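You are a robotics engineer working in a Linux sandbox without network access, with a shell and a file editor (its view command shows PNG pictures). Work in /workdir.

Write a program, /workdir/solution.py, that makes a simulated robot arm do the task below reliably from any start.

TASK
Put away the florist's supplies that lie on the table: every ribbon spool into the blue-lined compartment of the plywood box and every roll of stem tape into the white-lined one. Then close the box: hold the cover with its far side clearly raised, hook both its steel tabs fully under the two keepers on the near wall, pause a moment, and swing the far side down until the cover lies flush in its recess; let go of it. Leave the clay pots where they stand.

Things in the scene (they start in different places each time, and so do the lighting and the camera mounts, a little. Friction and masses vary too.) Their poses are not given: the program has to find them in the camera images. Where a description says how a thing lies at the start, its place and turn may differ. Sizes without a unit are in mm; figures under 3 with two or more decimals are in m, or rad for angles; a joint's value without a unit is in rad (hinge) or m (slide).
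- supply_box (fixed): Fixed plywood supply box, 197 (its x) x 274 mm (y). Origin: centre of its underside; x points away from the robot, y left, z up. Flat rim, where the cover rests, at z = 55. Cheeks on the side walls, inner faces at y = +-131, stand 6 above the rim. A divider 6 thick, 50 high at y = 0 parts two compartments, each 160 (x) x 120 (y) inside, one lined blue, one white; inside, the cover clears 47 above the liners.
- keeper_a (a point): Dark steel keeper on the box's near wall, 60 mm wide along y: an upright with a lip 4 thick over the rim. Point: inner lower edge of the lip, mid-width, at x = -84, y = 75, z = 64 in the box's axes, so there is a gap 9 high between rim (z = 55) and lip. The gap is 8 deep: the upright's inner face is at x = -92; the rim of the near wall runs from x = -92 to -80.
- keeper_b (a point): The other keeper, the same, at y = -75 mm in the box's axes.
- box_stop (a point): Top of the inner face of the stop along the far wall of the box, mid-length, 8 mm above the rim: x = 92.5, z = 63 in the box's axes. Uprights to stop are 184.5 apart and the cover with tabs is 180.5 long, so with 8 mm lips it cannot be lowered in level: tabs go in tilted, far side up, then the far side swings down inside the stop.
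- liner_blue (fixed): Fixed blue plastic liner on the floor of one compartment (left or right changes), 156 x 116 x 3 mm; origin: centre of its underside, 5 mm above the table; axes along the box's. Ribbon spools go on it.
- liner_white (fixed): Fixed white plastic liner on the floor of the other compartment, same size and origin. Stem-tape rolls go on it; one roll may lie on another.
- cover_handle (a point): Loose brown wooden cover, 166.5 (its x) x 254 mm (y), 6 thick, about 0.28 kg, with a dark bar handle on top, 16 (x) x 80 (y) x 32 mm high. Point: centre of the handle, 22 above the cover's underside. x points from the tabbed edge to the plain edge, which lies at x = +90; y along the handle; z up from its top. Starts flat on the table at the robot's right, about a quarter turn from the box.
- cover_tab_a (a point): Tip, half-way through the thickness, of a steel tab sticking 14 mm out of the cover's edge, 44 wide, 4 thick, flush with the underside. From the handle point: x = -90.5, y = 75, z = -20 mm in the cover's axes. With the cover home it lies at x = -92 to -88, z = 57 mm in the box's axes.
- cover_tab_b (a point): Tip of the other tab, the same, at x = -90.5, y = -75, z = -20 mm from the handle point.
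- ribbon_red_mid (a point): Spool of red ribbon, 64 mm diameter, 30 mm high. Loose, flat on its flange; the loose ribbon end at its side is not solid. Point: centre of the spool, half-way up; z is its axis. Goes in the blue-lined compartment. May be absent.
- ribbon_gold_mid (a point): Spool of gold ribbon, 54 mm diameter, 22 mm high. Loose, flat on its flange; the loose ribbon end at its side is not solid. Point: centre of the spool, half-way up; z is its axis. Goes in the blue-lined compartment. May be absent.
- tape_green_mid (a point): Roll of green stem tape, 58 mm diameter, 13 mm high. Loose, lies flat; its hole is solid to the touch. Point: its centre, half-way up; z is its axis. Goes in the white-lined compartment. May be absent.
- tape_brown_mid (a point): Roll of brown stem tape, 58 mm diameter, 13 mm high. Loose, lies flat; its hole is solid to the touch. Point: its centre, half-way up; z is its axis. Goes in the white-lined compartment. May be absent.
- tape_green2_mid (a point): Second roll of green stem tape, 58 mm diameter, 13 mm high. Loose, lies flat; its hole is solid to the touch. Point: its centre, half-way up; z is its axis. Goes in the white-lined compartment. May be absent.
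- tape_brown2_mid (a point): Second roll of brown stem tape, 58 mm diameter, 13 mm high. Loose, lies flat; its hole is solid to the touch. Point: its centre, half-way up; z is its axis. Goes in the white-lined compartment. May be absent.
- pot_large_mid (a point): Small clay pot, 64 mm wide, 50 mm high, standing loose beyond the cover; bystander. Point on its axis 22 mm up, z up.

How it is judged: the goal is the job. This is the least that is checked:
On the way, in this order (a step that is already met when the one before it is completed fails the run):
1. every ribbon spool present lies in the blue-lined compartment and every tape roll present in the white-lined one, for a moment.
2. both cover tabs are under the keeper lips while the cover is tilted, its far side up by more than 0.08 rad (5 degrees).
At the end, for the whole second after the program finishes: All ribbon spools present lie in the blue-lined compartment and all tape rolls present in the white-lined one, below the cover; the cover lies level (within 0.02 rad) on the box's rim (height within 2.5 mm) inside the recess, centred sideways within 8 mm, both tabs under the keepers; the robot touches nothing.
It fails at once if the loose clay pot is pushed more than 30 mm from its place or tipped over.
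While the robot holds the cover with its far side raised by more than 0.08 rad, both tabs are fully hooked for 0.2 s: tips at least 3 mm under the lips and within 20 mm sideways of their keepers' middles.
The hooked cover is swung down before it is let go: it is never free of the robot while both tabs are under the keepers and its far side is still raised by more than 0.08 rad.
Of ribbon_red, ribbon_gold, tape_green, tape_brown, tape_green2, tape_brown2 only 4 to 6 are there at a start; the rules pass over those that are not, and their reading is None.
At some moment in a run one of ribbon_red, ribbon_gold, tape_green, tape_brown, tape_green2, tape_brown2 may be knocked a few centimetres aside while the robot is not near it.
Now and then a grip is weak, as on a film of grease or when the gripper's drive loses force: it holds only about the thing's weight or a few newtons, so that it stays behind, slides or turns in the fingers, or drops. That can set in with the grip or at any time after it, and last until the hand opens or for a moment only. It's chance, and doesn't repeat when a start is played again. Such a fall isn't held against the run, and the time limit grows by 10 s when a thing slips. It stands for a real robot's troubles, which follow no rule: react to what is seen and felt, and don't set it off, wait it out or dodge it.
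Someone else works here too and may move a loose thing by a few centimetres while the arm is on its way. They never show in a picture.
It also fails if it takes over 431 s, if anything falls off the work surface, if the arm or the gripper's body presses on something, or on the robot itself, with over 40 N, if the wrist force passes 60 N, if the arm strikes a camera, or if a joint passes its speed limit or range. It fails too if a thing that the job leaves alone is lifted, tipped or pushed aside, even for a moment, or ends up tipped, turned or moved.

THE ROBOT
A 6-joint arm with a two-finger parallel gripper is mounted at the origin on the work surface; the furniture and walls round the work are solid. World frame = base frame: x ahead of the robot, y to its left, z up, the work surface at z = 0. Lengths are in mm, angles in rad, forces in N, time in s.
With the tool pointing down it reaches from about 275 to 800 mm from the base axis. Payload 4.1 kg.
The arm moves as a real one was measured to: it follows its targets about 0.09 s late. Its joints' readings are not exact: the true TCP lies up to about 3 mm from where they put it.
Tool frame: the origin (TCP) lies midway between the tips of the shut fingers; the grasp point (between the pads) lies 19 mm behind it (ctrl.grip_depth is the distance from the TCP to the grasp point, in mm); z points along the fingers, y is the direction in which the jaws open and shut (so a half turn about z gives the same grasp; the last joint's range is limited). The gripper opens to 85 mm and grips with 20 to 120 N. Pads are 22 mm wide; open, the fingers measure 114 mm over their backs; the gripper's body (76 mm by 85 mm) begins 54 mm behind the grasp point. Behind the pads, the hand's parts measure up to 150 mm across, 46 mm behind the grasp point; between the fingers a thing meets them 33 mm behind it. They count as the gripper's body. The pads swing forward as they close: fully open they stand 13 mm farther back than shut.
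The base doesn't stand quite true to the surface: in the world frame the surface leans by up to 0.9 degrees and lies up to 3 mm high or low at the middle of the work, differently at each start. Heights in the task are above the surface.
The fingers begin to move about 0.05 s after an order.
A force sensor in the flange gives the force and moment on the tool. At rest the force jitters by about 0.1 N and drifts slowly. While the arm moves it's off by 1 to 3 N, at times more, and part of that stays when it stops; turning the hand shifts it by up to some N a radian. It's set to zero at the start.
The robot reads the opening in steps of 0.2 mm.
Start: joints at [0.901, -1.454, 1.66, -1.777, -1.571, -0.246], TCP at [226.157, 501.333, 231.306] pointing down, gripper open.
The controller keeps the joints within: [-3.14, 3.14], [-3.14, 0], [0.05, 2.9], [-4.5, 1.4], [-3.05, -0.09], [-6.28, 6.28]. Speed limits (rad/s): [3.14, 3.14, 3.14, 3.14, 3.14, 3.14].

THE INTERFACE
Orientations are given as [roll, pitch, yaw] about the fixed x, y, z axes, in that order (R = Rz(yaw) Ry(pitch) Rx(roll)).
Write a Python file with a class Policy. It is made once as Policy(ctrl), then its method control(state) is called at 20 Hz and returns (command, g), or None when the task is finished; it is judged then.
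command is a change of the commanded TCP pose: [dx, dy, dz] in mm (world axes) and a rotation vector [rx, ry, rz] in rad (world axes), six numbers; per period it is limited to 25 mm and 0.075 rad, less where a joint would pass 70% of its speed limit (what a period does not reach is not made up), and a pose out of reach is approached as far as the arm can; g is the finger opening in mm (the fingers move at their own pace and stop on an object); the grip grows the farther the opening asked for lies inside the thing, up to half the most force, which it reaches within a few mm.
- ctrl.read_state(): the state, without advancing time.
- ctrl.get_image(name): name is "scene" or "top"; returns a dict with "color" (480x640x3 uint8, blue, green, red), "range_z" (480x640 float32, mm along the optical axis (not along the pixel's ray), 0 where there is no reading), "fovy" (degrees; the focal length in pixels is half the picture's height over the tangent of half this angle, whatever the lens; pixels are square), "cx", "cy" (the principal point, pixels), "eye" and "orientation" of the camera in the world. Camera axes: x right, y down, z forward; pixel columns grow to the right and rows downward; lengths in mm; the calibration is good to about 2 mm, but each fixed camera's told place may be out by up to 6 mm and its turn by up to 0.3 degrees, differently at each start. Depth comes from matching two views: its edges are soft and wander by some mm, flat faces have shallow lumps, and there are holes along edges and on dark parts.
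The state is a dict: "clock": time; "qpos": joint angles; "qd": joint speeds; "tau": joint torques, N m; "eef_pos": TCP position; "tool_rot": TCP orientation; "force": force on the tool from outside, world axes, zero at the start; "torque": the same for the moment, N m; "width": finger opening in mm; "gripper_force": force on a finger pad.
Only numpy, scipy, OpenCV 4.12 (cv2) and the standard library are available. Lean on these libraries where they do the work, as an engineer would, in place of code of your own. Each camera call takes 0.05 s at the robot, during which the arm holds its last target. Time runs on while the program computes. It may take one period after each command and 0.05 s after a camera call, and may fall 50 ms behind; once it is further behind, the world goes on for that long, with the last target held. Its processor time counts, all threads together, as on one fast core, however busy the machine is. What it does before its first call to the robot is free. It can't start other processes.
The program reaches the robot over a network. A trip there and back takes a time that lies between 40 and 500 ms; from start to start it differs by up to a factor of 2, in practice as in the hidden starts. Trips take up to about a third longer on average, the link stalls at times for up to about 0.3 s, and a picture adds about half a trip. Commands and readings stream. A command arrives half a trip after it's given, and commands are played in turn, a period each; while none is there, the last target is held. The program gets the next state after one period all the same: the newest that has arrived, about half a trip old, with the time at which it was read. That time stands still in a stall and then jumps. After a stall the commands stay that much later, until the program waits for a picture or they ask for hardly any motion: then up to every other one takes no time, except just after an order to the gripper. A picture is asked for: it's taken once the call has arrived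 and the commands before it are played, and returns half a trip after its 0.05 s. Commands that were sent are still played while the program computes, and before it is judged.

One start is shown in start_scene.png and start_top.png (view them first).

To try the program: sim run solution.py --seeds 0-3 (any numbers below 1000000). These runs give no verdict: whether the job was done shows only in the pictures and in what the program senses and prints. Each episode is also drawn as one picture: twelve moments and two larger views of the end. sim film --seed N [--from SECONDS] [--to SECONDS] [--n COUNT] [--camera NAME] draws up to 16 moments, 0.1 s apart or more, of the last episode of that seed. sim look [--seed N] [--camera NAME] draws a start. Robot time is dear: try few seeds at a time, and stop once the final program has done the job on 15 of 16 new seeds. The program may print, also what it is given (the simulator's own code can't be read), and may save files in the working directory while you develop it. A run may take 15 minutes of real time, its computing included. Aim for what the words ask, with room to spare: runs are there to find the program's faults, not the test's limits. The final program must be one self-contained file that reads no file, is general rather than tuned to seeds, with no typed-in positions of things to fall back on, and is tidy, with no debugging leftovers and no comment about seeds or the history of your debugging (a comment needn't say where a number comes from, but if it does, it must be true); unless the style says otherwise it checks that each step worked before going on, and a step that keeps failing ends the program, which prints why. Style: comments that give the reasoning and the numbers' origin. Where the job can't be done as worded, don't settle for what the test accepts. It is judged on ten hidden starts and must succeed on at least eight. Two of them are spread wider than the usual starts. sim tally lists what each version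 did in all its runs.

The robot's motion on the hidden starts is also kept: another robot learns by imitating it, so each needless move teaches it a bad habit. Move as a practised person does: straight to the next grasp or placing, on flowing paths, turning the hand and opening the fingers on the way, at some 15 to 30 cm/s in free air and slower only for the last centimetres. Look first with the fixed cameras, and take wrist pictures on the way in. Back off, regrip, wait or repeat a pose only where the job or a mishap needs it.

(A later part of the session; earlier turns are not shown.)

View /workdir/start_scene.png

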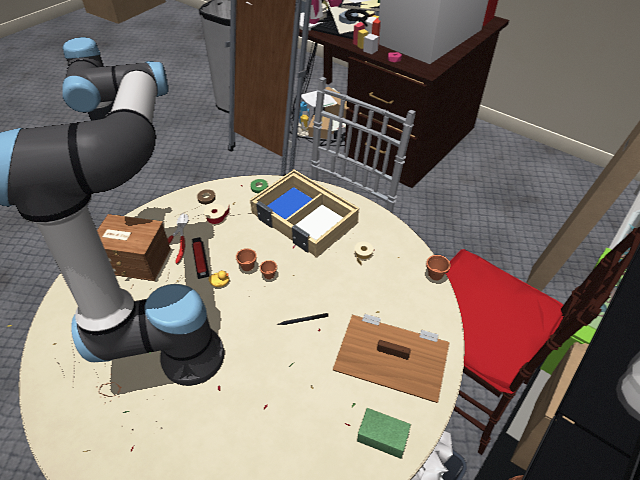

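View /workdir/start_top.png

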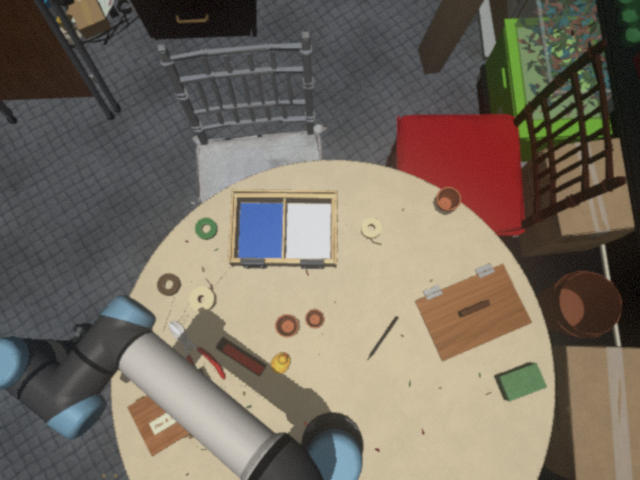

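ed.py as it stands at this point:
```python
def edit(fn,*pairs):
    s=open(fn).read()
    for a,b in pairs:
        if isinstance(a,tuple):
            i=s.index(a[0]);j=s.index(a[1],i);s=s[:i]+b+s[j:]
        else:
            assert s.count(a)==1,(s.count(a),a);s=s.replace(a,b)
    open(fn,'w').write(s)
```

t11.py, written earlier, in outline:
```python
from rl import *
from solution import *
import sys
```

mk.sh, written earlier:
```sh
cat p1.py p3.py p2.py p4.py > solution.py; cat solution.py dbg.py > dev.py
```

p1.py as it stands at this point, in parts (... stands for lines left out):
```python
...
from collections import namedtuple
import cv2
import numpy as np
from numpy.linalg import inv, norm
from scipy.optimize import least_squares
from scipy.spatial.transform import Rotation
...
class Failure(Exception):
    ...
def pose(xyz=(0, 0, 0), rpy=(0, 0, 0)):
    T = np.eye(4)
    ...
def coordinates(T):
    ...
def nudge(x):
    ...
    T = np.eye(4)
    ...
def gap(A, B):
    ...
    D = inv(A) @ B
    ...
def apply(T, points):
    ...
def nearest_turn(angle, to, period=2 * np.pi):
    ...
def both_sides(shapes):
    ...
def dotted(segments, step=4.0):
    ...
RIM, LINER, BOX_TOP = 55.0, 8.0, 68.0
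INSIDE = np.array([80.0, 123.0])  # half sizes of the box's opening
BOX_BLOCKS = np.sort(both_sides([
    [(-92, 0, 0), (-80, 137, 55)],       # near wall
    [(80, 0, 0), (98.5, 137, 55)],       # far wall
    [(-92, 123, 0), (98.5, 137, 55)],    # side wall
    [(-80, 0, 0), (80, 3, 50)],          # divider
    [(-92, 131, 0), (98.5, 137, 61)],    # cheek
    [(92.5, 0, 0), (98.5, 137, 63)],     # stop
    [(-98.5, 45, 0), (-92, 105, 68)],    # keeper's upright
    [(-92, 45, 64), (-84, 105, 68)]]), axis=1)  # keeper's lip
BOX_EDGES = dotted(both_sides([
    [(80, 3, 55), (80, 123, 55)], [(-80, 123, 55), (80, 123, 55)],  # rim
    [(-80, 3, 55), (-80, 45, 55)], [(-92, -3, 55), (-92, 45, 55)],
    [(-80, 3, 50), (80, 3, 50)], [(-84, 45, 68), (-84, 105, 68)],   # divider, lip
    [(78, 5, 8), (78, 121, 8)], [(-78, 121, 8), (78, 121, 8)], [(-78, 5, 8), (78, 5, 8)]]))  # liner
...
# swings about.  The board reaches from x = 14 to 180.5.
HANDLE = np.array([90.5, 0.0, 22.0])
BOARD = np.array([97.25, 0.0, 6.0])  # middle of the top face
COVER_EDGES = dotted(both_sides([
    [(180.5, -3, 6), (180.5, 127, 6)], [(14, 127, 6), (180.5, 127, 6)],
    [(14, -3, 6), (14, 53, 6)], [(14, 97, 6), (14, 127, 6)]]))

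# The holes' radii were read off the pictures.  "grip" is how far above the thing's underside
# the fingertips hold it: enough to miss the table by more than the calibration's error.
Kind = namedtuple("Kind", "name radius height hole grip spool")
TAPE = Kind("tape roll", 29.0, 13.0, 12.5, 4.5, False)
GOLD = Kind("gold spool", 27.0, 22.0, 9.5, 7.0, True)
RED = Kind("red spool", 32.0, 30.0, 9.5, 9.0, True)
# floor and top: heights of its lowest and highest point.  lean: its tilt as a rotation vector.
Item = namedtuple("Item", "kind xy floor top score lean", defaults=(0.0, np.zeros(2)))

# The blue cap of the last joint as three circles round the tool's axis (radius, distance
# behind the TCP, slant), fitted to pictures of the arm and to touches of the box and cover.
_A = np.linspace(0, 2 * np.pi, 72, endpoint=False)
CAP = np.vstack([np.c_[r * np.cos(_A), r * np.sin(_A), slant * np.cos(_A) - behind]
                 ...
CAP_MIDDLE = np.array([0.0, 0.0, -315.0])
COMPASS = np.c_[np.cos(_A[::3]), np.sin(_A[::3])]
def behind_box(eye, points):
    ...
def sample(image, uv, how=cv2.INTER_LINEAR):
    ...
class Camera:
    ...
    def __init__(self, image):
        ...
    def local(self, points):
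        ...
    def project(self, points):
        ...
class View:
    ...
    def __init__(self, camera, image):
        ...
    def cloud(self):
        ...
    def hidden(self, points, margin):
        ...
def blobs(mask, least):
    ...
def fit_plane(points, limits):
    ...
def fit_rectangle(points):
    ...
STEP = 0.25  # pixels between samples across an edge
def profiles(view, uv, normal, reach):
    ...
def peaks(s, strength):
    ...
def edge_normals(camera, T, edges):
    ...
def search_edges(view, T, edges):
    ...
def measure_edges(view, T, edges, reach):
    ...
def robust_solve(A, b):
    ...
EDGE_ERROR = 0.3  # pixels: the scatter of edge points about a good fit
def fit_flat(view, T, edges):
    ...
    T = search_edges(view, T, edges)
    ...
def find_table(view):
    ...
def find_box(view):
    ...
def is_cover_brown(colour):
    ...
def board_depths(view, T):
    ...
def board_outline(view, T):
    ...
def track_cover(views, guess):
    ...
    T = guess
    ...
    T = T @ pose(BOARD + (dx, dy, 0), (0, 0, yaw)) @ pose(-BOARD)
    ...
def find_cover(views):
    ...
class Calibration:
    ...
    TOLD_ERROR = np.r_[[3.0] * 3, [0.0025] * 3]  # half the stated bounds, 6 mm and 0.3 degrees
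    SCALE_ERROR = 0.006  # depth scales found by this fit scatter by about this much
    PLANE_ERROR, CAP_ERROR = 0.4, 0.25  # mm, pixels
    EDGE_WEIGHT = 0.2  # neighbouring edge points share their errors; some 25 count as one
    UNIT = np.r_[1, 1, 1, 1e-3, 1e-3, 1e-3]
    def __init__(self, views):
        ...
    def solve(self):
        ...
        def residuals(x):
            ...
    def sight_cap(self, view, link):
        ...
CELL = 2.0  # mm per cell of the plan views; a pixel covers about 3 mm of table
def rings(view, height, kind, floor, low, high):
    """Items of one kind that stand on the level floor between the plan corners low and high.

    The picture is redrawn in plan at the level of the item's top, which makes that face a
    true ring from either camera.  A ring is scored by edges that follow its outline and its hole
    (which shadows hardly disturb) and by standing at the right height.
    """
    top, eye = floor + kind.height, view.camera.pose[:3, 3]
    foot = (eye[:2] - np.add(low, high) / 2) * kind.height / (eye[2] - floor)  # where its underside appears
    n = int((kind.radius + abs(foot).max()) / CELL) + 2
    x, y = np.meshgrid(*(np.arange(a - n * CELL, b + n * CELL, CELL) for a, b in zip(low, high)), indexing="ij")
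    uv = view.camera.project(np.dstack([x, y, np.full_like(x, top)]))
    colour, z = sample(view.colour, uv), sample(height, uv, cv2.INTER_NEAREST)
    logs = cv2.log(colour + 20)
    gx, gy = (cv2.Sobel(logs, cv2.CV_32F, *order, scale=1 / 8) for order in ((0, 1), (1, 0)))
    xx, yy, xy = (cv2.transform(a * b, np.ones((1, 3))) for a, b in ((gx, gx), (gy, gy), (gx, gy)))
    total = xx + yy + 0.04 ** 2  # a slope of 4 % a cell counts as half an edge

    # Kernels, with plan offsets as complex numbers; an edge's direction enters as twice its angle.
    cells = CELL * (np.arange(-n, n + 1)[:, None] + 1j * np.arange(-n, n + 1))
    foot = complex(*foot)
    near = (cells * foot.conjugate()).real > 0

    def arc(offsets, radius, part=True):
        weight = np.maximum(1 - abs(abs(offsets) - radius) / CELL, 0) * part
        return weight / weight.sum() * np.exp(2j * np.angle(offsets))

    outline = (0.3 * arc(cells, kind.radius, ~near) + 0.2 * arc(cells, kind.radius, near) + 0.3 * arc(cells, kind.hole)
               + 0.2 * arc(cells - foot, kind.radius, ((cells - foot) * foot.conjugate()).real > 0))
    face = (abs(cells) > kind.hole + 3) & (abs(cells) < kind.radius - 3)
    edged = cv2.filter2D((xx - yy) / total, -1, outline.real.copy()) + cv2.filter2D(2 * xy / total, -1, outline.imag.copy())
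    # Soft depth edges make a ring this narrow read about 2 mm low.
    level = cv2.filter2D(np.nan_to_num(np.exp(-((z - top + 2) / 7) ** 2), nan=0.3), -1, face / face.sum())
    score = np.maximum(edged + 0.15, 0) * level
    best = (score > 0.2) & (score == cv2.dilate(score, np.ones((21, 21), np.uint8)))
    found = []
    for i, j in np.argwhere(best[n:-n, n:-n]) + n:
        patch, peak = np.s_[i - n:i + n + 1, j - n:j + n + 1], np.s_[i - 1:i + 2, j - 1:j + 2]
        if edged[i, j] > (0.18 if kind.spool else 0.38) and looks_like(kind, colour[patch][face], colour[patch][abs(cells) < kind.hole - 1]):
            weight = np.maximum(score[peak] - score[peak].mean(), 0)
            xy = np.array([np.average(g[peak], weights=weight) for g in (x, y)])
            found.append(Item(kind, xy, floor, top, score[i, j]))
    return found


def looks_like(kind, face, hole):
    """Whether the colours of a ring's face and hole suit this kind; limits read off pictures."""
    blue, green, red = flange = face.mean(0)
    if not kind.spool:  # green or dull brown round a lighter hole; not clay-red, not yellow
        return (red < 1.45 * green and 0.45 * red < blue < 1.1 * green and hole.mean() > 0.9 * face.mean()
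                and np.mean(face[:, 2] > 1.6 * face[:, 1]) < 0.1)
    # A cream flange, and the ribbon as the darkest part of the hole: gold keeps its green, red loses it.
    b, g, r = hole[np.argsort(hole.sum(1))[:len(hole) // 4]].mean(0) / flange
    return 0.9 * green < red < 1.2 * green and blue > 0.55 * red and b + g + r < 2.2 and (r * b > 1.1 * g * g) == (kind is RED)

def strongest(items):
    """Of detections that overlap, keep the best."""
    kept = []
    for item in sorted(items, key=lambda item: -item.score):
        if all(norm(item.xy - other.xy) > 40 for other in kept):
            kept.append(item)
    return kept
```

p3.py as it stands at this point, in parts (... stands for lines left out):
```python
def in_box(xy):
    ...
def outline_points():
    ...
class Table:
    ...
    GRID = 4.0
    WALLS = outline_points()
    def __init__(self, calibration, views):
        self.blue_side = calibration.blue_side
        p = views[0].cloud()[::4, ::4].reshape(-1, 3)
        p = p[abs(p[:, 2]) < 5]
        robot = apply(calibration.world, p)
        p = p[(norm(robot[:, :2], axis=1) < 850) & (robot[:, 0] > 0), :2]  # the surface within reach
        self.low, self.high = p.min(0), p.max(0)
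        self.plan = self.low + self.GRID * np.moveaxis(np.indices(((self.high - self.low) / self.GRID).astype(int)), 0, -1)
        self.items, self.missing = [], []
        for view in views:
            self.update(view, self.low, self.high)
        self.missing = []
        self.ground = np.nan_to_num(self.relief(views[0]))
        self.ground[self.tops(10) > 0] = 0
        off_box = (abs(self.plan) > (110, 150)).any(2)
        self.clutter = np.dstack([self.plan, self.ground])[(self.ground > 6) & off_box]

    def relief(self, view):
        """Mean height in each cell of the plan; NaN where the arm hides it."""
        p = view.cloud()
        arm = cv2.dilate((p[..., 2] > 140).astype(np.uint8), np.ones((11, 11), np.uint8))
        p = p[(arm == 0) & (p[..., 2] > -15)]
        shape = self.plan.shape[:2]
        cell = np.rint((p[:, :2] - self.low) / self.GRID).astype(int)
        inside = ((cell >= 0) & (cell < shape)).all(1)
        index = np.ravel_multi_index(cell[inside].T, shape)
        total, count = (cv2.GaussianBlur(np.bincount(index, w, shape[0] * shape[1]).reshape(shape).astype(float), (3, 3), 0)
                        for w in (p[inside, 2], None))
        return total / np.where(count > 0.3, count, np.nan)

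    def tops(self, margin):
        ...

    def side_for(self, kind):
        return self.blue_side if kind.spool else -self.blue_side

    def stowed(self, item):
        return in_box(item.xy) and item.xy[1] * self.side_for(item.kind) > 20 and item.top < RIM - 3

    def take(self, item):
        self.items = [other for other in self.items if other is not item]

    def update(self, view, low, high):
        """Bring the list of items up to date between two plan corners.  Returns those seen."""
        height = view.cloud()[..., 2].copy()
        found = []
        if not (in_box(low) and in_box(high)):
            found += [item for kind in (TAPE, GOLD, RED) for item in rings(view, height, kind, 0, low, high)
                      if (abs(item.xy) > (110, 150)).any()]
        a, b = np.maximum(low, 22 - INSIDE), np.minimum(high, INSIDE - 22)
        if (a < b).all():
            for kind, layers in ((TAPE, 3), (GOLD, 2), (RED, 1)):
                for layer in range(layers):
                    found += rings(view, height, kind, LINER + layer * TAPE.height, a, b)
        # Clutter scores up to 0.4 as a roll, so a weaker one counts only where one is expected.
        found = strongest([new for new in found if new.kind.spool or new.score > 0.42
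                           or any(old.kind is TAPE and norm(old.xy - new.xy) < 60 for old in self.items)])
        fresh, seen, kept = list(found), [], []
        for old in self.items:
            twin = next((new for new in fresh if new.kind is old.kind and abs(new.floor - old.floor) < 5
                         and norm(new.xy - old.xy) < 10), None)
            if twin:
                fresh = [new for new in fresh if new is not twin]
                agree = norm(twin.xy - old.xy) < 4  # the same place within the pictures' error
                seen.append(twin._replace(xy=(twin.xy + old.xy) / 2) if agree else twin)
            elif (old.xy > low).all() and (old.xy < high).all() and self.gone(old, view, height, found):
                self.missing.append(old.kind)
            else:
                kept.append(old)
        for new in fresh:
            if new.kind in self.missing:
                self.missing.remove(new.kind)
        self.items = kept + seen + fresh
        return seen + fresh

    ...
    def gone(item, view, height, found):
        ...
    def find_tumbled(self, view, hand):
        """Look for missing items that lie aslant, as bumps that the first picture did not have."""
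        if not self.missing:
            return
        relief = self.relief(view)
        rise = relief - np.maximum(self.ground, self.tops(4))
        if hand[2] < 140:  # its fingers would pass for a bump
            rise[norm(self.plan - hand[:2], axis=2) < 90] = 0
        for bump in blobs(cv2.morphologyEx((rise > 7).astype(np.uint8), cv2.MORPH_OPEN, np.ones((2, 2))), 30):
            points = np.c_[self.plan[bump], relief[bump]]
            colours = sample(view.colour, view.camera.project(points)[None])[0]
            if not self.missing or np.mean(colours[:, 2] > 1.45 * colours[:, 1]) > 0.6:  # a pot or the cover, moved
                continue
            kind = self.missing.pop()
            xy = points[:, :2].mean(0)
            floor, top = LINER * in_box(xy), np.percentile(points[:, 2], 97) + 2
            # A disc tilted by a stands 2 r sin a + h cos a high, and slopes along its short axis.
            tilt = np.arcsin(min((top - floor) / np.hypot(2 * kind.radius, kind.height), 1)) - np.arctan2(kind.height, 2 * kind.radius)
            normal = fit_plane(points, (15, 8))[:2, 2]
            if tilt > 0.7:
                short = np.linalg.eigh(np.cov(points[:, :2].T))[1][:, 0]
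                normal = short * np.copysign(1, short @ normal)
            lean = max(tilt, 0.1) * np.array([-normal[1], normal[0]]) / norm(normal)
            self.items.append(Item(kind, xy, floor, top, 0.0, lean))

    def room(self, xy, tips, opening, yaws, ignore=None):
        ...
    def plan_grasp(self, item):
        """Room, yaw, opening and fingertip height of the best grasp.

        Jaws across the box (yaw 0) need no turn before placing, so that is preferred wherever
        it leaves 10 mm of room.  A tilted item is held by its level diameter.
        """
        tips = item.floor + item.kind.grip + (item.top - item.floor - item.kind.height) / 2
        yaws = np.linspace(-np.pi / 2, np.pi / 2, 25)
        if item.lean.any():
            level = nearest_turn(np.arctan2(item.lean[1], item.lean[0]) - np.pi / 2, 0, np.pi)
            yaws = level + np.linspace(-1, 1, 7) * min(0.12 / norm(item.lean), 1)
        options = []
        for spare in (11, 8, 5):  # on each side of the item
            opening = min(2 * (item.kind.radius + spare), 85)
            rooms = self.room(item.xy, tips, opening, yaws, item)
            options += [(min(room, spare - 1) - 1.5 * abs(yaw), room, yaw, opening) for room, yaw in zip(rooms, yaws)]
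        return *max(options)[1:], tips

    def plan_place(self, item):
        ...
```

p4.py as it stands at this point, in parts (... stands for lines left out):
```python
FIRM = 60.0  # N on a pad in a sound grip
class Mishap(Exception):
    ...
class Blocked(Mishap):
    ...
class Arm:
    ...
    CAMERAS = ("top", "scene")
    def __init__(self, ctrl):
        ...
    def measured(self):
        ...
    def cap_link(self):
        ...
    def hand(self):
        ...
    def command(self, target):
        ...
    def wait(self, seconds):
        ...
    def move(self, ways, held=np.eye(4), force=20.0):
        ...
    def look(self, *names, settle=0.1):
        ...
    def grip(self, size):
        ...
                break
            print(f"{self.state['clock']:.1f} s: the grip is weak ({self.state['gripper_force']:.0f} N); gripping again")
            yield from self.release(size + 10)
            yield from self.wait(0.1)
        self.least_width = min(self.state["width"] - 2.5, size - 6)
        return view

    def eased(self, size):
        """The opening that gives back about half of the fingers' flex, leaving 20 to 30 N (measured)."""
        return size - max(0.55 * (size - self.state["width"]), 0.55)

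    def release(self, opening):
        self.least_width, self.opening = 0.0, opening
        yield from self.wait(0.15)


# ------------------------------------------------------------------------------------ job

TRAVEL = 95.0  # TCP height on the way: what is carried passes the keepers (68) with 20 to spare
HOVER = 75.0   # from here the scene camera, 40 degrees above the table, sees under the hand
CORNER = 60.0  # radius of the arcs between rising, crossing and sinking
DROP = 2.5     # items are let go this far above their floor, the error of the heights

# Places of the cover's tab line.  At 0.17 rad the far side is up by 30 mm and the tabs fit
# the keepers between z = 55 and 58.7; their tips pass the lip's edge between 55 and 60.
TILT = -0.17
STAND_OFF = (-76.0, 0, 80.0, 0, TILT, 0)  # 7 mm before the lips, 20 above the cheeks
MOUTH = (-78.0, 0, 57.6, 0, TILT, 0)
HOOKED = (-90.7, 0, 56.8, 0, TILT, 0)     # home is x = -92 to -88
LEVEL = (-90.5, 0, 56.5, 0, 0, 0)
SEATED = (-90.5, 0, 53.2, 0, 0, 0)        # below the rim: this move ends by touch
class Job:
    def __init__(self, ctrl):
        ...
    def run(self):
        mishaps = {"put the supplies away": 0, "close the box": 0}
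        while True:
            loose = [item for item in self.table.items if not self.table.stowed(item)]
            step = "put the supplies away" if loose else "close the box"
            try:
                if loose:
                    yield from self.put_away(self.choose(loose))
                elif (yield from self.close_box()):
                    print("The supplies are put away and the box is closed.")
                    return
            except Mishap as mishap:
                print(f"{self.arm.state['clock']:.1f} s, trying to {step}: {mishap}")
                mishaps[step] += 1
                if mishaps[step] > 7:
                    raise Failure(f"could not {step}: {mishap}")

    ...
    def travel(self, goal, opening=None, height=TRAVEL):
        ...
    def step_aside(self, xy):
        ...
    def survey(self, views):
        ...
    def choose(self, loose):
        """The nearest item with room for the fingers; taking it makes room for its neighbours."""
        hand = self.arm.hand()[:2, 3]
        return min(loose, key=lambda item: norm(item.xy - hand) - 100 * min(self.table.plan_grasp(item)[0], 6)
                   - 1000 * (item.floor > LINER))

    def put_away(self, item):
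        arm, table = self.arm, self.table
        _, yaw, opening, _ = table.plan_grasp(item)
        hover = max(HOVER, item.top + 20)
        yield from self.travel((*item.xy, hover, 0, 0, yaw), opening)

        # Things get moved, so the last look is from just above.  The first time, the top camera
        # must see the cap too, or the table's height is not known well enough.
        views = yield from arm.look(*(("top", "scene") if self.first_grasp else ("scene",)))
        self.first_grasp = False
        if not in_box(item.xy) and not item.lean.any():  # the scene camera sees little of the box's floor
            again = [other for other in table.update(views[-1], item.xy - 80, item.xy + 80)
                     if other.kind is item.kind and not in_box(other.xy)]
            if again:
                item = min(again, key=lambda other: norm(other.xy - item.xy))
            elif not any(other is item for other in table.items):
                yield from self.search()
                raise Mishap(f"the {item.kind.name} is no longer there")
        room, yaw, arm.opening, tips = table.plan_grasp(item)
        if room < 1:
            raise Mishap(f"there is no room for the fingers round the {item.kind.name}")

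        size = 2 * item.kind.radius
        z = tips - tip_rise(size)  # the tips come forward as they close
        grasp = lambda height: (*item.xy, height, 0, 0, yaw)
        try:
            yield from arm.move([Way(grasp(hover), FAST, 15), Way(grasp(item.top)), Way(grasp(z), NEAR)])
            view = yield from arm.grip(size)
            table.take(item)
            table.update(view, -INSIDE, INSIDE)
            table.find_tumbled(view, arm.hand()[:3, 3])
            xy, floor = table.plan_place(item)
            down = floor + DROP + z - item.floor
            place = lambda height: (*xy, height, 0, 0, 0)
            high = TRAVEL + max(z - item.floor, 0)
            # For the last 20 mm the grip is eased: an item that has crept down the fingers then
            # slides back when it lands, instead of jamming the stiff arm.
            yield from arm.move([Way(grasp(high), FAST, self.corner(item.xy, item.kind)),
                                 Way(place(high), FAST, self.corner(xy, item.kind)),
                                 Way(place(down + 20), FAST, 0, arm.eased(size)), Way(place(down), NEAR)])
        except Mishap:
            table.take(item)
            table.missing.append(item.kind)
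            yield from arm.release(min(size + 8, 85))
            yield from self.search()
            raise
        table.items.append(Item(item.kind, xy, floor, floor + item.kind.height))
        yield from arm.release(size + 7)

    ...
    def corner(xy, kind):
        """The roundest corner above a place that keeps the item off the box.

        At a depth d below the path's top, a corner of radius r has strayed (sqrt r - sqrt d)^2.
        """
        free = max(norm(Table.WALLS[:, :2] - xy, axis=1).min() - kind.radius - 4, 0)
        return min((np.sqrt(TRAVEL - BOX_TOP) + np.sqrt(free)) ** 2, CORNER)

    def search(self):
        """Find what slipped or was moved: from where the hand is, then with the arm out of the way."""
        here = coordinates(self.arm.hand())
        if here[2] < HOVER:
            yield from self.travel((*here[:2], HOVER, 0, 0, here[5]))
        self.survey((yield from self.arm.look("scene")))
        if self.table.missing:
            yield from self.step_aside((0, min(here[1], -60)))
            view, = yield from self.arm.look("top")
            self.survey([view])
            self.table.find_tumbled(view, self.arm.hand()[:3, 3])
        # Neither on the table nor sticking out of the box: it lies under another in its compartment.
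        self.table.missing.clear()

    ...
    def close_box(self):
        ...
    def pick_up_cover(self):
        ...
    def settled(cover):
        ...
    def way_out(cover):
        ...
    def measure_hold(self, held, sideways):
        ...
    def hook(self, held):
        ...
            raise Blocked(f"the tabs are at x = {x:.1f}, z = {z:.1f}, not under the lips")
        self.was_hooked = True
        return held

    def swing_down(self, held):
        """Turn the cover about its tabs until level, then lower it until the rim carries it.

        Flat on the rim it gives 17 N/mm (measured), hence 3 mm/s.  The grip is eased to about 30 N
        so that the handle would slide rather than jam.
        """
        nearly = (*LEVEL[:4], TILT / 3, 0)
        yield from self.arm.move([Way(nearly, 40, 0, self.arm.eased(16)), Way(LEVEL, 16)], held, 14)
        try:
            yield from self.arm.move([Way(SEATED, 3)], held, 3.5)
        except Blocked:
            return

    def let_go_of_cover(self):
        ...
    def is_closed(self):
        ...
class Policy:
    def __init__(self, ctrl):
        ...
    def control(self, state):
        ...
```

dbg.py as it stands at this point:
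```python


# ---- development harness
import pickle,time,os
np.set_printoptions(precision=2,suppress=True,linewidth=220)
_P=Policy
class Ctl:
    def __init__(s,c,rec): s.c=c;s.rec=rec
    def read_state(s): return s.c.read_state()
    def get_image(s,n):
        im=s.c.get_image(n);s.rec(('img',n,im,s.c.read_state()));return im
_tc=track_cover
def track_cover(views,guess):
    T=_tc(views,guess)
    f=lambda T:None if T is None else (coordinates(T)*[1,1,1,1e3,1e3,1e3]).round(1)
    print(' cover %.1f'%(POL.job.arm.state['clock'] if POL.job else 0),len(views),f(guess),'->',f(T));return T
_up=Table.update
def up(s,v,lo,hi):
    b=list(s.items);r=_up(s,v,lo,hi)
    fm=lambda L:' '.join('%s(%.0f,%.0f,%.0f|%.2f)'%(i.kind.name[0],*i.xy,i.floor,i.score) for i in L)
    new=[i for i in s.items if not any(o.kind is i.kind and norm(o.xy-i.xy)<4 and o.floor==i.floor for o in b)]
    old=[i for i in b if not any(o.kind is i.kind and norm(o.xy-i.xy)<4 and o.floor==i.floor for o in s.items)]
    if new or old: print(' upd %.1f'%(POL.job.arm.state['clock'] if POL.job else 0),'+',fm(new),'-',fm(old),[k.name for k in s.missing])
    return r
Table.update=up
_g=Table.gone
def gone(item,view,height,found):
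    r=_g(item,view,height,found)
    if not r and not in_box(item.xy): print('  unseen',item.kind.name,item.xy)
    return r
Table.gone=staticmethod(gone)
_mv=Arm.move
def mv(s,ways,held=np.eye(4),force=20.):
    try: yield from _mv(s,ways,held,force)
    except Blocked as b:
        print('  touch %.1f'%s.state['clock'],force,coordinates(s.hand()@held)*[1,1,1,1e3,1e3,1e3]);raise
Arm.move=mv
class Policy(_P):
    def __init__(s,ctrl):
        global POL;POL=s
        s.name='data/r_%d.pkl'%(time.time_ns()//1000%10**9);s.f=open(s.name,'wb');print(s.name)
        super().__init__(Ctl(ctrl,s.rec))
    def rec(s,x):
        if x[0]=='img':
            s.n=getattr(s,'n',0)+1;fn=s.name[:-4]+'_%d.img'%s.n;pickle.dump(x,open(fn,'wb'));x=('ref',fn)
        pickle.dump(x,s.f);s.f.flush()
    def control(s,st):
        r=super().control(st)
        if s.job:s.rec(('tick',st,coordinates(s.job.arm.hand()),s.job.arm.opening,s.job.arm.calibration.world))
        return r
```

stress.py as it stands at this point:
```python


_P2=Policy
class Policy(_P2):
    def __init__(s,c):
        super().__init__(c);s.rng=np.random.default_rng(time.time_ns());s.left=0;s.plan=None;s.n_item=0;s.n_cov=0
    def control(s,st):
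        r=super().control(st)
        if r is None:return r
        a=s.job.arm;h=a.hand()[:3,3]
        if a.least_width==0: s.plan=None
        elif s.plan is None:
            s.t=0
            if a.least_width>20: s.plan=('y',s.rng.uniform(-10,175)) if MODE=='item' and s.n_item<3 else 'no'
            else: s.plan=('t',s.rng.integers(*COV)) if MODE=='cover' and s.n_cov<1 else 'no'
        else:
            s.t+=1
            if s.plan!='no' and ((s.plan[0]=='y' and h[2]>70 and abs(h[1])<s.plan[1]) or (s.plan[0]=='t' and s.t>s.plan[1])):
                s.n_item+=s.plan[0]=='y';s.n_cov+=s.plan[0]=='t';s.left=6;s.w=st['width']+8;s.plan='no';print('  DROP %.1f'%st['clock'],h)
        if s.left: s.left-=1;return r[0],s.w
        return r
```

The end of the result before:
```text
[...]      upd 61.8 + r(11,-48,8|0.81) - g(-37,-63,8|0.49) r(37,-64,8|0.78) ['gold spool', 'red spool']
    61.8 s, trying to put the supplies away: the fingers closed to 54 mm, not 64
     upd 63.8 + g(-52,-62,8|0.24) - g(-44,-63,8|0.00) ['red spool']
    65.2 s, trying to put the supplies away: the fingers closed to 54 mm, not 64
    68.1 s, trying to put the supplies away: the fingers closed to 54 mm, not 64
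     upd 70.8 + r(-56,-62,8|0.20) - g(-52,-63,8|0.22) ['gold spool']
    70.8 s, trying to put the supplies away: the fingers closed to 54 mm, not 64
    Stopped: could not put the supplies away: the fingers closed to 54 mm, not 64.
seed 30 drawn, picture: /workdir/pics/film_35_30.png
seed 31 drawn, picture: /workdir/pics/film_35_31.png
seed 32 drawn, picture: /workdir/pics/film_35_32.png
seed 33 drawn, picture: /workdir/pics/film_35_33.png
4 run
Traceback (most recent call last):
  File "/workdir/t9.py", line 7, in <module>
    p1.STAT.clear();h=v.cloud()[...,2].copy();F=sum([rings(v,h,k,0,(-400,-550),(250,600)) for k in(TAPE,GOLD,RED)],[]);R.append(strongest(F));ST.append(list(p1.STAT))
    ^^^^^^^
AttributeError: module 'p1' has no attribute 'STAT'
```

```bash
cd /workdir; python3 - <<'E'
from ed import edit
edit('p1.py',
(("# The holes' radii","# floor and top"),'''# The holes' radii were read off the pictures.  "bite" is how far below its top the fingertips
# hold a thing; on a roll that leaves them 5 mm above the table, twice the calibration's error.
Kind = namedtuple("Kind", "name radius height hole bite spool")
TAPE = Kind("tape roll", 29.0, 13.0, 12.5, 8.0, False)
GOLD = Kind("gold spool", 27.0, 22.0, 9.5, 10.0, True)
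RED = Kind("red spool", 32.0, 30.0, 9.5, 10.0, True)
'''),
("looks_like(kind, colour[patch][face], colour[patch][abs(cells) < kind.hole - 1]):","looks_like(\n                kind, colour[patch][face], colour[patch][abs(cells) < kind.hole - 1], floor == 0):"),
("def looks_like(kind, face, hole):","def looks_like(kind, face, hole, on_table):"),
(("    # A cream flange","def strongest"),'''    # A cream flange, and the ribbon as the darkest part of the hole: gold keeps its green, red loses
    # it.  In the box the blue liner tints the hole, but there the outline tells the two apart.
    b, g, r = hole[np.argsort(hole.sum(1))[:len(hole) // 4]].mean(0) / flange
    return (0.9 * green < red < 1.2 * green and blue > 0.55 * red and b + g + r < 2.2
            and not (on_table and (r * b > 1.1 * g * g) != (kind is RED)))


'''))
edit('p3.py',
(("        self.ground = np.nan_to_num","    def relief"),'''        items = self.tops(10) > 0
        self.ground, second = (np.where(items, 0, self.relief(view)) for view in views)
        heights = np.where(np.isnan(self.ground), second, self.ground)
        self.clutter = np.dstack([self.plan, heights])[(heights > 6) & (abs(self.plan) > (110, 150)).any(2)]

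'''),
("    def take(self",'''    def to_do(self):
        """The items to choose the next from: whatever blocks a compartment comes first."""
        loose = [item for item in self.items if not self.stowed(item)]
        blocking = [item for item in loose if in_box(item.xy)]
        for item in loose:
            if not blocking and not self.fits(item):
                blocking = [other for other in self.items if self.stowed(other) and other.kind.spool == item.kind.spool]
        return blocking or loose

    def fits(self, item):
        return self.plan_place(item)[1] + item.kind.height < RIM - 3

    def take(self'''),
('''                agree = norm(twin.xy - old.xy) < 4  # the same place within the pictures' error
''','''                # Within the pictures' error, which is larger for a half-hidden item, it has not moved.
                agree = norm(twin.xy - old.xy) < 4 or twin.score < 0.6 * old.score
'''),
("tips = item.floor + item.kind.grip + (item.top - item.floor - item.kind.height) / 2","tips = (item.floor + item.top + item.kind.height) / 2 - item.kind.bite  # top - bite, if it lies flat"),
("        if item.lean.any():\n","        if item.lean.any():\n            tips = min(tips, (item.floor + item.top) / 2 - 2)\n"),
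("if not self.missing or np.mean(colours[:, 2] > 1.45 * colours[:, 1]) > 0.6:  # a pot or the cover, moved\n                continue",
 "clay_or_wood = np.mean(colours[:, 2] > 1.45 * colours[:, 1]) > 0.6  # a pot or the cover, moved\n            if not self.missing or clay_or_wood or not 40 < fit_rectangle(points)[1][1] < 85:\n                continue"),
)
edit('p4.py',
("            loose = [item for item in self.table.items if not self.table.stowed(item)]\n","            loose = self.table.to_do()\n"),
("- 1000 * (item.floor > LINER))","- 1000 * (item.floor > LINER))"),
("DROP = 2.5     # items are let go this far above their floor, the error of the heights\n",""),
('''            raise Mishap(f"there is no room for the fingers round the {item.kind.name}")''','''            yield from self.search(thorough=True)
            raise Mishap(f"there is no room for the fingers round the {item.kind.name}")'''),
(("            xy, floor = table.plan_place(item)","        except Mishap"),'''            if not table.fits(item):
                raise Mishap(f"the place for the {item.kind.name} is taken")
            xy, floor = table.plan_place(item)
            # A slip in the last half second is not known in time, and the empty fingers would
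            # come down on the fallen item.  So they stop just above where its top would then be,
            # which lets it go 9 to 11 mm above its floor.
            down = z + floor + max(item.kind.height - tips, -item.floor) + 0.7
            place = lambda height: (*xy, height, 0, 0, 0)
            high = TRAVEL + max(z - item.floor, 0)
            yield from arm.move([Way(grasp(high), FAST, self.corner(item.xy, item.kind)),
                                 Way(place(high), FAST, self.corner(xy, item.kind)),
                                 Way(place(down + 28)), Way(place(down), NEAR)])
'''),
("    def search(self):","    def search(self, thorough=False):"),("        if self.table.missing:\n            yield from self.step","        if self.table.missing or thorough:\n            yield from self.step"),
(("    def eased(","    def release"),''),
("Way(nearly, 40, 0, self.arm.eased(16))","Way(nearly, 40)"),
(("  The grip is eased to about","        \"\"\"\n        nearly"),"\n"),
)
E
sh mk.sh; cat > t15.py <<'E'
from t11 import *
import glob
tiles=[];n=0;sc={}
for fn in sorted(glob.glob('data/r_[13]*[0-9].pkl')):
    try: cal,V,L=replay(fn)
    except Exception as e: continue
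    if len(V)<6: continue
    for t,nm,v in V[::3]:
        h=v.cloud()[...,2].copy();n+=1
        F=[i for k in(TAPE,GOLD,RED) for i in rings(v,h,k,0,(-550,-600),(250,600)) if (abs(i.xy)>(110,150)).any()]
        F+=[i for k,ls in((TAPE,3),(GOLD,2),(RED,1)) for l in range(ls) for i in rings(v,h,k,8+13*l,22-INSIDE,INSIDE-22)]
        for i in strongest([i for i in F if i.kind.spool or i.score>.36]):
            if i.score<(.3 if i.kind.spool else .46):
                c=v.camera.project(np.r_[i.xy,i.top]).round();im=cv2.resize(cv2.getRectSubPix(v.colour,(41,41),tuple(c)),None,fx=4,fy=4,interpolation=cv2.INTER_CUBIC)
                cv2.putText(im,'%s%d %.2f %s'%(i.kind.name[0],i.floor,i.score,nm[0]),(2,15),0,.55,(255,0,255),2);tiles.append(im)
print(n,len(tiles));tiles=tiles[:88];tiles+=[tiles[0]*0]*(-len(tiles)%11)
cv2.imwrite('a.png',np.vstack([np.hstack(tiles[i:i+11]) for i in range(0,len(tiles),11)]).clip(0,255).astype(np.uint8))
E
python3 t15.py
```

View /workdir/a.png

```text
61 17
```

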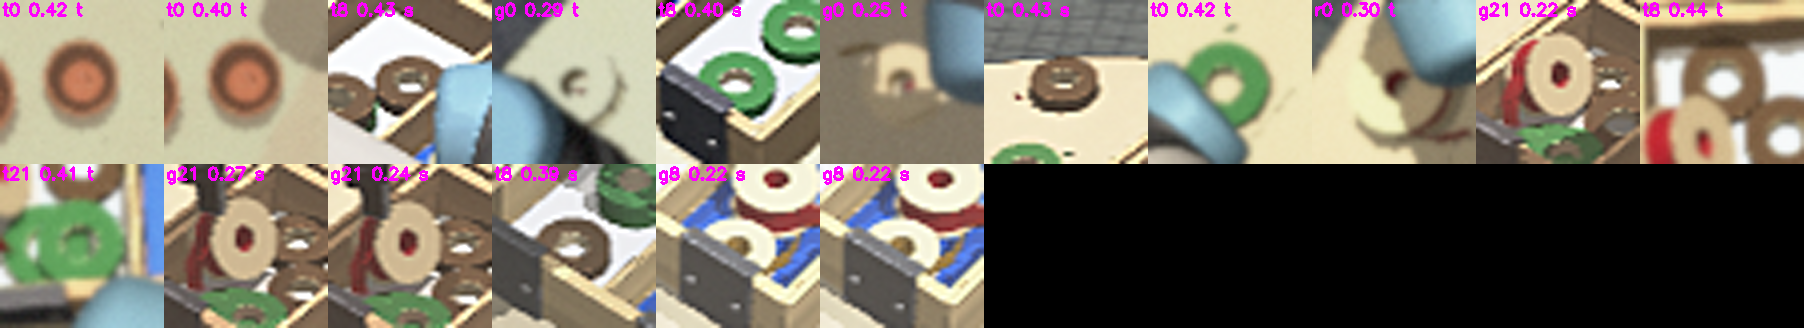

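```bash
cd /workdir; python3 - <<'E'
from ed import edit
edit('p1.py',
(("    if not kind.spool:  # green","    # A cream"),'''    if not kind.spool:  # green or dull brown round a lighter hole, and no clay-red: a pot is a ring too
        both = np.vstack([face, hole])
        return (red < 1.45 * green and 0.45 * red < blue < 1.1 * green and hole.mean() > 0.9 * face.mean()
                and np.mean(hole[:, 2] > 1.42 * hole[:, 1]) < 0.3 and np.mean(both[:, 2] > 1.6 * both[:, 1]) < 0.1)
'''),("(score > 0.2)","(score > (0.3 if floor else 0.2))"))
E
sh mk.sh; sed -i 's/i.score>.36/i.score>.2/; s/V\[::3\]/V[::2]/; s/else .46/else .42/' t15.py; python3 t15.py
```

View /workdir/a.png

```text
90 12
```

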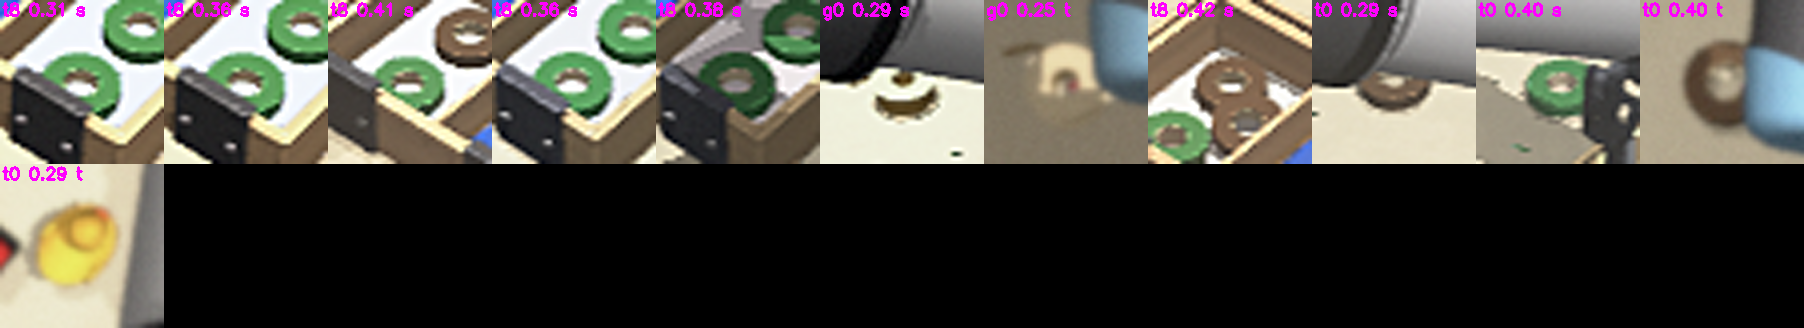

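```bash
cd /workdir; python3 - <<'E'
from ed import edit
edit('p3.py',("# Clutter scores up to 0.4 as a roll, so a weaker one counts only where one is expected.","# Clutter scores up to 0.3 as a roll and a clear roll over 0.5; a weak one counts only if expected."),
("or any(old.kind is TAPE and","or new.score > 0.32 and any(old.kind is TAPE and"))
edit('dbg.py',("    print(' cover","    if POL.job: print(' cover"))
edit('stress.py',("s.n_item<3","s.n_item<2"))
E
rm data/r_[17]*; sh mk.sh; sim run st_item.py --seeds 30-33 | grep -v drawn; sim run st_cover.py --seeds 34-37 | grep -v -e upd -e drawn
```

```text
seed 30: ran (2.61 s, 0.21 s of it while the program computed)
  peaks (forces smoothed over 0.04 s; joint_speed as a share of its limit): {'wrist_N': 0.03, 'joint_speed': 0.0}
  printed:
    data/r_670176646.pkl
    Stopped: the cover is not in the pictures.
seed 31: ran (2.22 s, 0.19 s of it while the program computed)
  peaks (forces smoothed over 0.04 s; joint_speed as a share of its limit): {'wrist_N': 0.02, 'joint_speed': 0.0}
  printed:
    data/r_670145556.pkl
    Stopped: the cover is not in the pictures.
seed 32: ran (2.67 s, 0.21 s of it while the program computed)
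  peaks (forces smoothed over 0.04 s; joint_speed as a share of its limit): {'wrist_N': 0.02, 'joint_speed': 0.0}
  printed:
    data/r_670141315.pkl
    Stopped: the cover is not in the pictures.
seed 33: ran (2.29 s, 0.22 s of it while the program computed)
  peaks (forces smoothed over 0.04 s; joint_speed as a share of its limit): {'wrist_N': 0.03, 'joint_speed': 0.0}
  printed:
    data/r_670256363.pkl
    Stopped: the cover is not in the pictures.
4 run
seed 34: ran (2.35 s, 0.18 s of it while the program computed)
  peaks (forces smoothed over 0.04 s; joint_speed as a share of its limit): {'wrist_N': 0.02, 'joint_speed': 0.0}
  printed:
    data/r_673900145.pkl
    Stopped: the cover is not in the pictures.
seed 35: ran (2.57 s, 0.19 s of it while the program computed)
  peaks (forces smoothed over 0.04 s; joint_speed as a share of its limit): {'wrist_N': 0.02, 'joint_speed': 0.0}
  printed:
    data/r_673967744.pkl
    Stopped: the cover is not in the pictures.
seed 36: ran (2.46 s, 0.2 s of it while the program computed)
  peaks (forces smoothed over 0.04 s; joint_speed as a share of its limit): {'wrist_N': 0.02, 'joint_speed': 0.0}
  printed:
    data/r_673926417.pkl
    Stopped: the cover is not in the pictures.
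seed 37: ran (2.64 s, 0.17 s of it while the program computed)
  peaks (forces smoothed over 0.04 s; joint_speed as a share of its limit): {'wrist_N': 0.02, 'joint_speed': 0.0}
  printed:
    data/r_673869190.pkl
    Stopped: the cover is not in the pictures.
4 run
```

```bash
cd /workdir; python3 - <<'E'
from ed import edit
edit('dbg.py',(";return T\n","\n    return T\n"))
E
rm data/r_6*; sh mk.sh; sim run st_item.py --seeds 30-33 | grep -v drawn; sim run st_cover.py --seeds 34-37 | grep -v -e upd -e drawn
```

```text
seed 30: ran (76.87 s, 2.0 s of it while the program computed)
  peaks (forces smoothed over 0.04 s; joint_speed as a share of its limit): {'wrist_N': 15.25, 'joint_speed': 0.43}
  printed:
    data/r_685694294.pkl
     upd 0.0 + t(119,198,0|0.85) t(-128,367,0|0.85) t(-45,344,0|0.67) r(-115,251,0|0.58) g(45,288,0|0.45) -  []
     upd 0.0 + t(-124,366,0|0.72) - t(-128,367,0|0.85) []
      DROP 8.2 [ 2.48 28.55 95.2 ]
      unseen tape roll [120.42 197.86]
      unseen gold spool [ 45.51 289.25]
     upd 10.7 + t(4,53,8|0.84) -  []
    10.7 s, trying to put the supplies away: it slipped out of the fingers
      DROP 15.5 [ 4.86 49.1  78.6 ]
      unseen tape roll [120.42 197.86]
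     upd 17.5 + t(5,45,8|0.75) -  []
    17.5 s, trying to put the supplies away: it slipped out of the fingers
     cover 52.4 1 [-104.3 -337.4    0.     0.     0.  2836. ] -> [-104.5 -340.7   -0.9    0.2   -6.6 2838.5]
     cover 57.7 2 [-104.3 -337.4    0.     0.     0.  2836. ] -> [-101.6 -340.3   -0.5   -2.5   -6.  2635.6]
    57.7 s, trying to close the box: it slipped out of the fingers
     cover 59.7 1 [-101.6 -340.3    0.     0.     0.  2635.6] -> [-101.9 -341.    -0.6    5.9   -3.5 2633.4]
     cover 66.4 2 [ -76.    0.   80.    0. -170.    0.] -> [ -76.9    0.1   80.8    1.9 -156.5   -3.2]
     cover 70.3 2 [ -90.7    0.    56.8    0.  -170.    -0. ] -> [ -90.4    0.    55.3    2.5 -175.3   -3.2]
     cover 75.3 2 [ -90.5    0.    56.     1.2 -172.6   -1.6] -> [-89.9  -0.6  54.8  -1.    4.    1.9]
    The supplies are put away and the box is closed.
seed 31: ran (65.29 s, 2.15 s of it while the program computed)
  peaks (forces smoothed over 0.04 s; joint_speed as a share of its limit): {'wrist_N': 15.43, 'joint_speed': 0.43}; upsets: ['ribbon_red was moved 18 mm at 2.3 s', 'tape_brown2 knocked at 36.8 s']
  printed:
    data/r_685770368.pkl
     upd 0.0 + t(-171,167,0|0.88) t(-70,221,0|0.80) t(28,275,0|0.77) r(-78,322,0|0.54) g(123,-217,0|0.46) -  []
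     upd 0.0 + t(-164,382,0|0.64) -  []
      DROP 6.8 [ -1.79 124.3   95.2 ]
     upd 9.2 + r(-78,338,0|0.48) - r(-78,321,0|0.38) ['tape roll']
     upd 12.0 + t(14,34,8|0.83) -  []
    12.0 s, trying to put the supplies away: it slipped out of the fingers
      DROP 16.3 [  91.68 -159.09  102.84]
     upd 18.6 + g(79,-205,0|0.50) -  []
    18.6 s, trying to put the supplies away: it slipped out of the fingers
     upd 38.0 + t(48,34,8|0.66) - t(14,34,8|0.84) []
     cover 49.1 1 [ -88.3 -416.4    0.     0.     0.  3136.9] -> [ -87.  -417.8   -0.2    5.1    2.1 3137.4]
     cover 55.7 2 [ -76.    0.   80.   -0. -170.   -0.] -> [ -76.6    2.7   81.4   11.4 -167.5   -4. ]
     cover 59.2 2 [ -90.7   -0.    56.8   -0.  -170.     0. ] -> [ -90.4    0.2   56.     5.4 -177.2   -0.6]
     cover 63.8 2 [ -90.5    0.1   56.4    2.7 -173.6   -0.3] -> [-87.1   1.1  52.5   7.5 -22.7  -4.9]
    The supplies are put away and the box is closed.
seed 32: ran (57.94 s, 3.65 s of it while the program computed)
  peaks (forces smoothed over 0.04 s; joint_speed as a share of its limit): {'wrist_N': 12.56, 'joint_speed': 0.37}; upsets: ['tape_brown2 knocked at 23.8 s']
  printed:
    data/r_685677323.pkl
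     upd 0.0 + t(-103,286,0|0.90) t(27,236,0|0.83) t(105,-216,0|0.80) g(-8,321,0|0.39) -  []
      DROP 7.5 [-27.01  97.37  95.2 ]
     upd 10.2 + t(-25,62,8|0.57) -  []
    10.2 s, trying to put the supplies away: it slipped out of the fingers
      DROP 14.0 [-18.78  49.88  78.6 ]
     upd 19.0 + t(-25,35,8|0.80) -  []
    19.0 s, trying to put the supplies away: it slipped out of the fingers
      unseen gold spool [-10.09 320.51]
     upd 25.5 + t(-14,248,0|0.93) - t(25,234,0|0.33) []
    25.5 s, trying to put the supplies away: there is no room for the fingers round the tape roll
      unseen gold spool [ -9.56 320.81]
    31.9 s, trying to put the supplies away: there is no room for the fingers round the tape roll
      unseen gold spool [ -9.24 321.33]
    37.9 s, trying to put the supplies away: there is no room for the fingers round the tape roll
      unseen gold spool [ -8.92 320.97]
    44.1 s, trying to put the supplies away: there is no room for the fingers round the tape roll
      unseen gold spool [ -9.1 320.9]
    50.2 s, trying to put the supplies away: there is no room for the fingers round the tape roll
      unseen gold spool [ -8.91 321.49]
    56.3 s, trying to put the supplies away: there is no room for the fingers round the tape roll
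    Stopped: could not put the supplies away: there is no room for the fingers round the tape roll.
seed 33: ran (65.94 s, 1.82 s of it while the program computed)
  peaks (forces smoothed over 0.04 s; joint_speed as a share of its limit): {'wrist_N': 15.22, 'joint_speed': 0.39}; upsets: ['ribbon_red was moved 18 mm at 2.5 s']
  printed:
    data/r_685829831.pkl
     upd 0.0 + t(-226,369,0|0.91) t(57,239,0|0.83) t(-8,330,0|0.80) r(-167,451,0|0.56) g(-114,221,0|0.56) -  []
     upd 4.1 + r(-149,454,0|0.28) - r(-167,450,0|0.52) []
      DROP 7.5 [-22.02 101.07 108.61]
      unseen tape roll [ 57.34 238.82]
      unseen tape roll [ -6.77 329.5 ]
     upd 9.7 + r(-17,85,8|0.66) -  []
    9.7 s, trying to put the supplies away: it slipped out of the fingers
      DROP 14.4 [ -7.4   57.55 108.61]
     upd 16.0 + r(0,41,8|0.58) -  []
    16.0 s, trying to put the supplies away: it slipped out of the fingers
     upd 26.1 + r(30,-63,8|0.86) - r(37,-63,8|0.00) []
     cover 49.8 1 [ -118.4  -297.1     0.      0.      0.  -3059.4] -> [ -117.3  -298.3    -1.      2.3    -2.  -3059.4]
     upd 51.4 + t(32,60,21|0.78) - t(37,63,21|0.00) []
     cover 56.2 2 [ -76.1   -0.1   80.2    0.3 -170.    -0. ] -> [ -74.7    1.7   80.9   13.3 -162.9   -2.1]
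     cover 59.8 2 [ -90.6   -0.    56.8    0.1 -170.     0.1] -> [ -90.1    0.1   56.1    1.6 -169.1   -2. ]
      touch 62.8 3.5 [-90.54   0.02  54.38   0.14   0.11  -0.01]
     cover 64.4 2 [ -90.4    0.    56.5    0.9 -169.6   -1. ] -> [-89.9   0.2  54.    6.1  -6.6  -3.2]
    The supplies are put away and the box is closed.
4 run
seed 34: ran (68.38 s, 1.48 s of it while the program computed)
  peaks (forces smoothed over 0.04 s; joint_speed as a share of its limit): {'wrist_N': 15.76, 'joint_speed': 0.4}
  printed:
    data/r_811188760.pkl
     cover 42.9 1 [ -116.7  -295.9     0.      0.      0.  -3126.8] -> [ -115.3  -295.4    -0.6    -8.6    -1.9 -3121.7]
      DROP 47.6 [-37.23 -66.11 120.07]
     cover 50.3 2 [ -116.7  -295.9     0.      0.      0.  -3126.8] -> None
     cover 52.9 2 [  46.1 -133.    63.5   12.9  -19.2 2484.2] -> [  44.1 -131.7   64.    11.7  -16.1 2484.6]
    52.9 s, trying to close the box: it slipped out of the fingers
     cover 54.9 1 [-109.9  -13.    67.1  -11.7   16.1 -657. ] -> [-107.9  -12.9   67.8  -20.1   28.6 -659.7]
     cover 58.7 2 [ -76.    0.   80.   -0. -170.   -0.] -> [ -80.6    2.7   80.4   -1.9 -167.1   -7.4]
     cover 62.3 2 [ -90.7    0.    56.8   -0.  -170.    -0. ] -> [ -90.2    0.3   57.6   -4.8 -155.7    0.9]
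      touch 65.2 3.5 [-90.57   0.06  54.8    0.1    0.23  -0.01]
     cover 66.9 2 [ -90.5    0.1   57.2   -2.4 -162.9    0.5] -> [-89.6   0.4  54.6  -0.3   2.7  -1.1]
    The supplies are put away and the box is closed.
seed 35: ran (58.43 s, 1.32 s of it while the program computed)
  peaks (forces smoothed over 0.04 s; joint_speed as a share of its limit): {'wrist_N': 26.63, 'joint_speed': 0.32}; upsets: ['ribbon_gold was moved 22 mm at 2.7 s']
  printed:
    data/r_811342350.pkl
     cover 37.5 1 [ -102.8  -258.      0.      0.      0.  -3019.5] -> [ -101.   -257.7    -0.2    -6.4     6.9 -3019.1]
     cover 44.1 2 [ -80.4   -2.4   84.2   -0.5 -169.4   -0.3] -> [ -79.7   -3.2   78.9    1.7 -164.8   -5.1]
      DROP 44.8 [ 8.06  1.22 95.11]
      touch 45.8 7 [ -78.31    0.02   58.3     0.01 -170.26    0.03]
    45.8 s, hooking the cover: something is in the way at [-78.   0.  58.]
     cover 47.6 2 [ -76.     0.    79.9    0.1 -170.    -0. ] -> [-78.7   0.5  73.5   0.8 -43.1  -0.7]
     cover 52.0 2 [ -90.3    0.1   56.5    0.1 -170.    -0. ] -> [ -91.    -0.    58.2    0.2 -163.     1.2]
     cover 56.9 2 [ -90.6    0.    57.4    0.2 -166.5    0.6] -> [-90.5  -0.3  55.5   2.4  12.9   3.6]
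    The supplies are put away and the box is closed.
seed 36: ran (56.13 s, 1.62 s of it while the program computed)
  peaks (forces smoothed over 0.04 s; joint_speed as a share of its limit): {'wrist_N': 24.22, 'joint_speed': 0.42}
  printed:
    data/r_811407123.pkl
      unseen tape roll [-19.29 353.91]
    21.2 s, trying to put the supplies away: it slipped out of the fingers
     cover 35.9 1 [-115.9 -328.8    0.     0.     0.  2636.5] -> [-114.6 -328.5   -1.    -5.7   -6.6 2637.2]
     cover 42.2 2 [ -76.     0.    80.     0.1 -169.9    0. ] -> [ -75.1   -0.2   80.2   11.3 -165.4   -3.4]
      DROP 42.9 [10.1   3.8  91.94]
      touch 43.8 7 [ -78.52    0.03   57.94    0.05 -171.44    0.14]
    43.8 s, hooking the cover: something is in the way at [-79.   0.  58.]
     cover 45.6 2 [ -76.     0.    79.9    0.1 -170.    -0. ] -> [-78.2   0.2  75.3   2.4 -44.1  -4.6]
     cover 49.7 2 [ -90.7   -0.    56.8    0.  -170.    -0. ] -> [ -90.1    0.4   55.4    0.3 -178.6    0.7]
     cover 54.6 2 [ -90.4    0.2   56.1    0.2 -174.3    0.4] -> [-89.    0.3  53.7  10.1 -11.1   2. ]
    The supplies are put away and the box is closed.
seed 37: ran (53.39 s, 1.43 s of it while the program computed)
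  peaks (forces smoothed over 0.04 s; joint_speed as a share of its limit): {'wrist_N': 31.86, 'joint_speed': 0.42}
  printed:
    data/r_811309075.pkl
     cover 31.6 1 [-118.7 -338.1    0.     0.     0.  2680.1] -> [-117.9 -337.8    0.8  -13.2    4.9 2684. ]
     cover 38.4 2 [ -76.5   -0.6   80.5    0.3 -170.    -0.1] -> [ -76.    -0.4   79.4    4.4 -173.3   -6.1]
      DROP 39.1 [ 9.79  1.33 89.09]
      touch 40.3 7 [ -78.55   -0.12   58.23   -0.36 -174.46    0.28]
    40.3 s, hooking the cover: something is in the way at [-79.  -0.  58.]
     cover 42.3 2 [ -76.2   -0.2   80.2    0.1 -170.    -0. ] -> [-77.4   0.3  69.6  -3.6 -50.2  -6.3]
     cover 46.7 2 [ -90.6   -0.    56.8   -0.  -170.    -0.2] -> [ -90.9   -0.3   57.7    9.7 -161.1    5.5]
     cover 51.8 2 [ -90.7   -0.2   57.3    4.8 -165.5    2.7] -> [-89.2   0.2  55.2   5.9   6.7   2.8]
    The supplies are put away and the box is closed.
4 run
```

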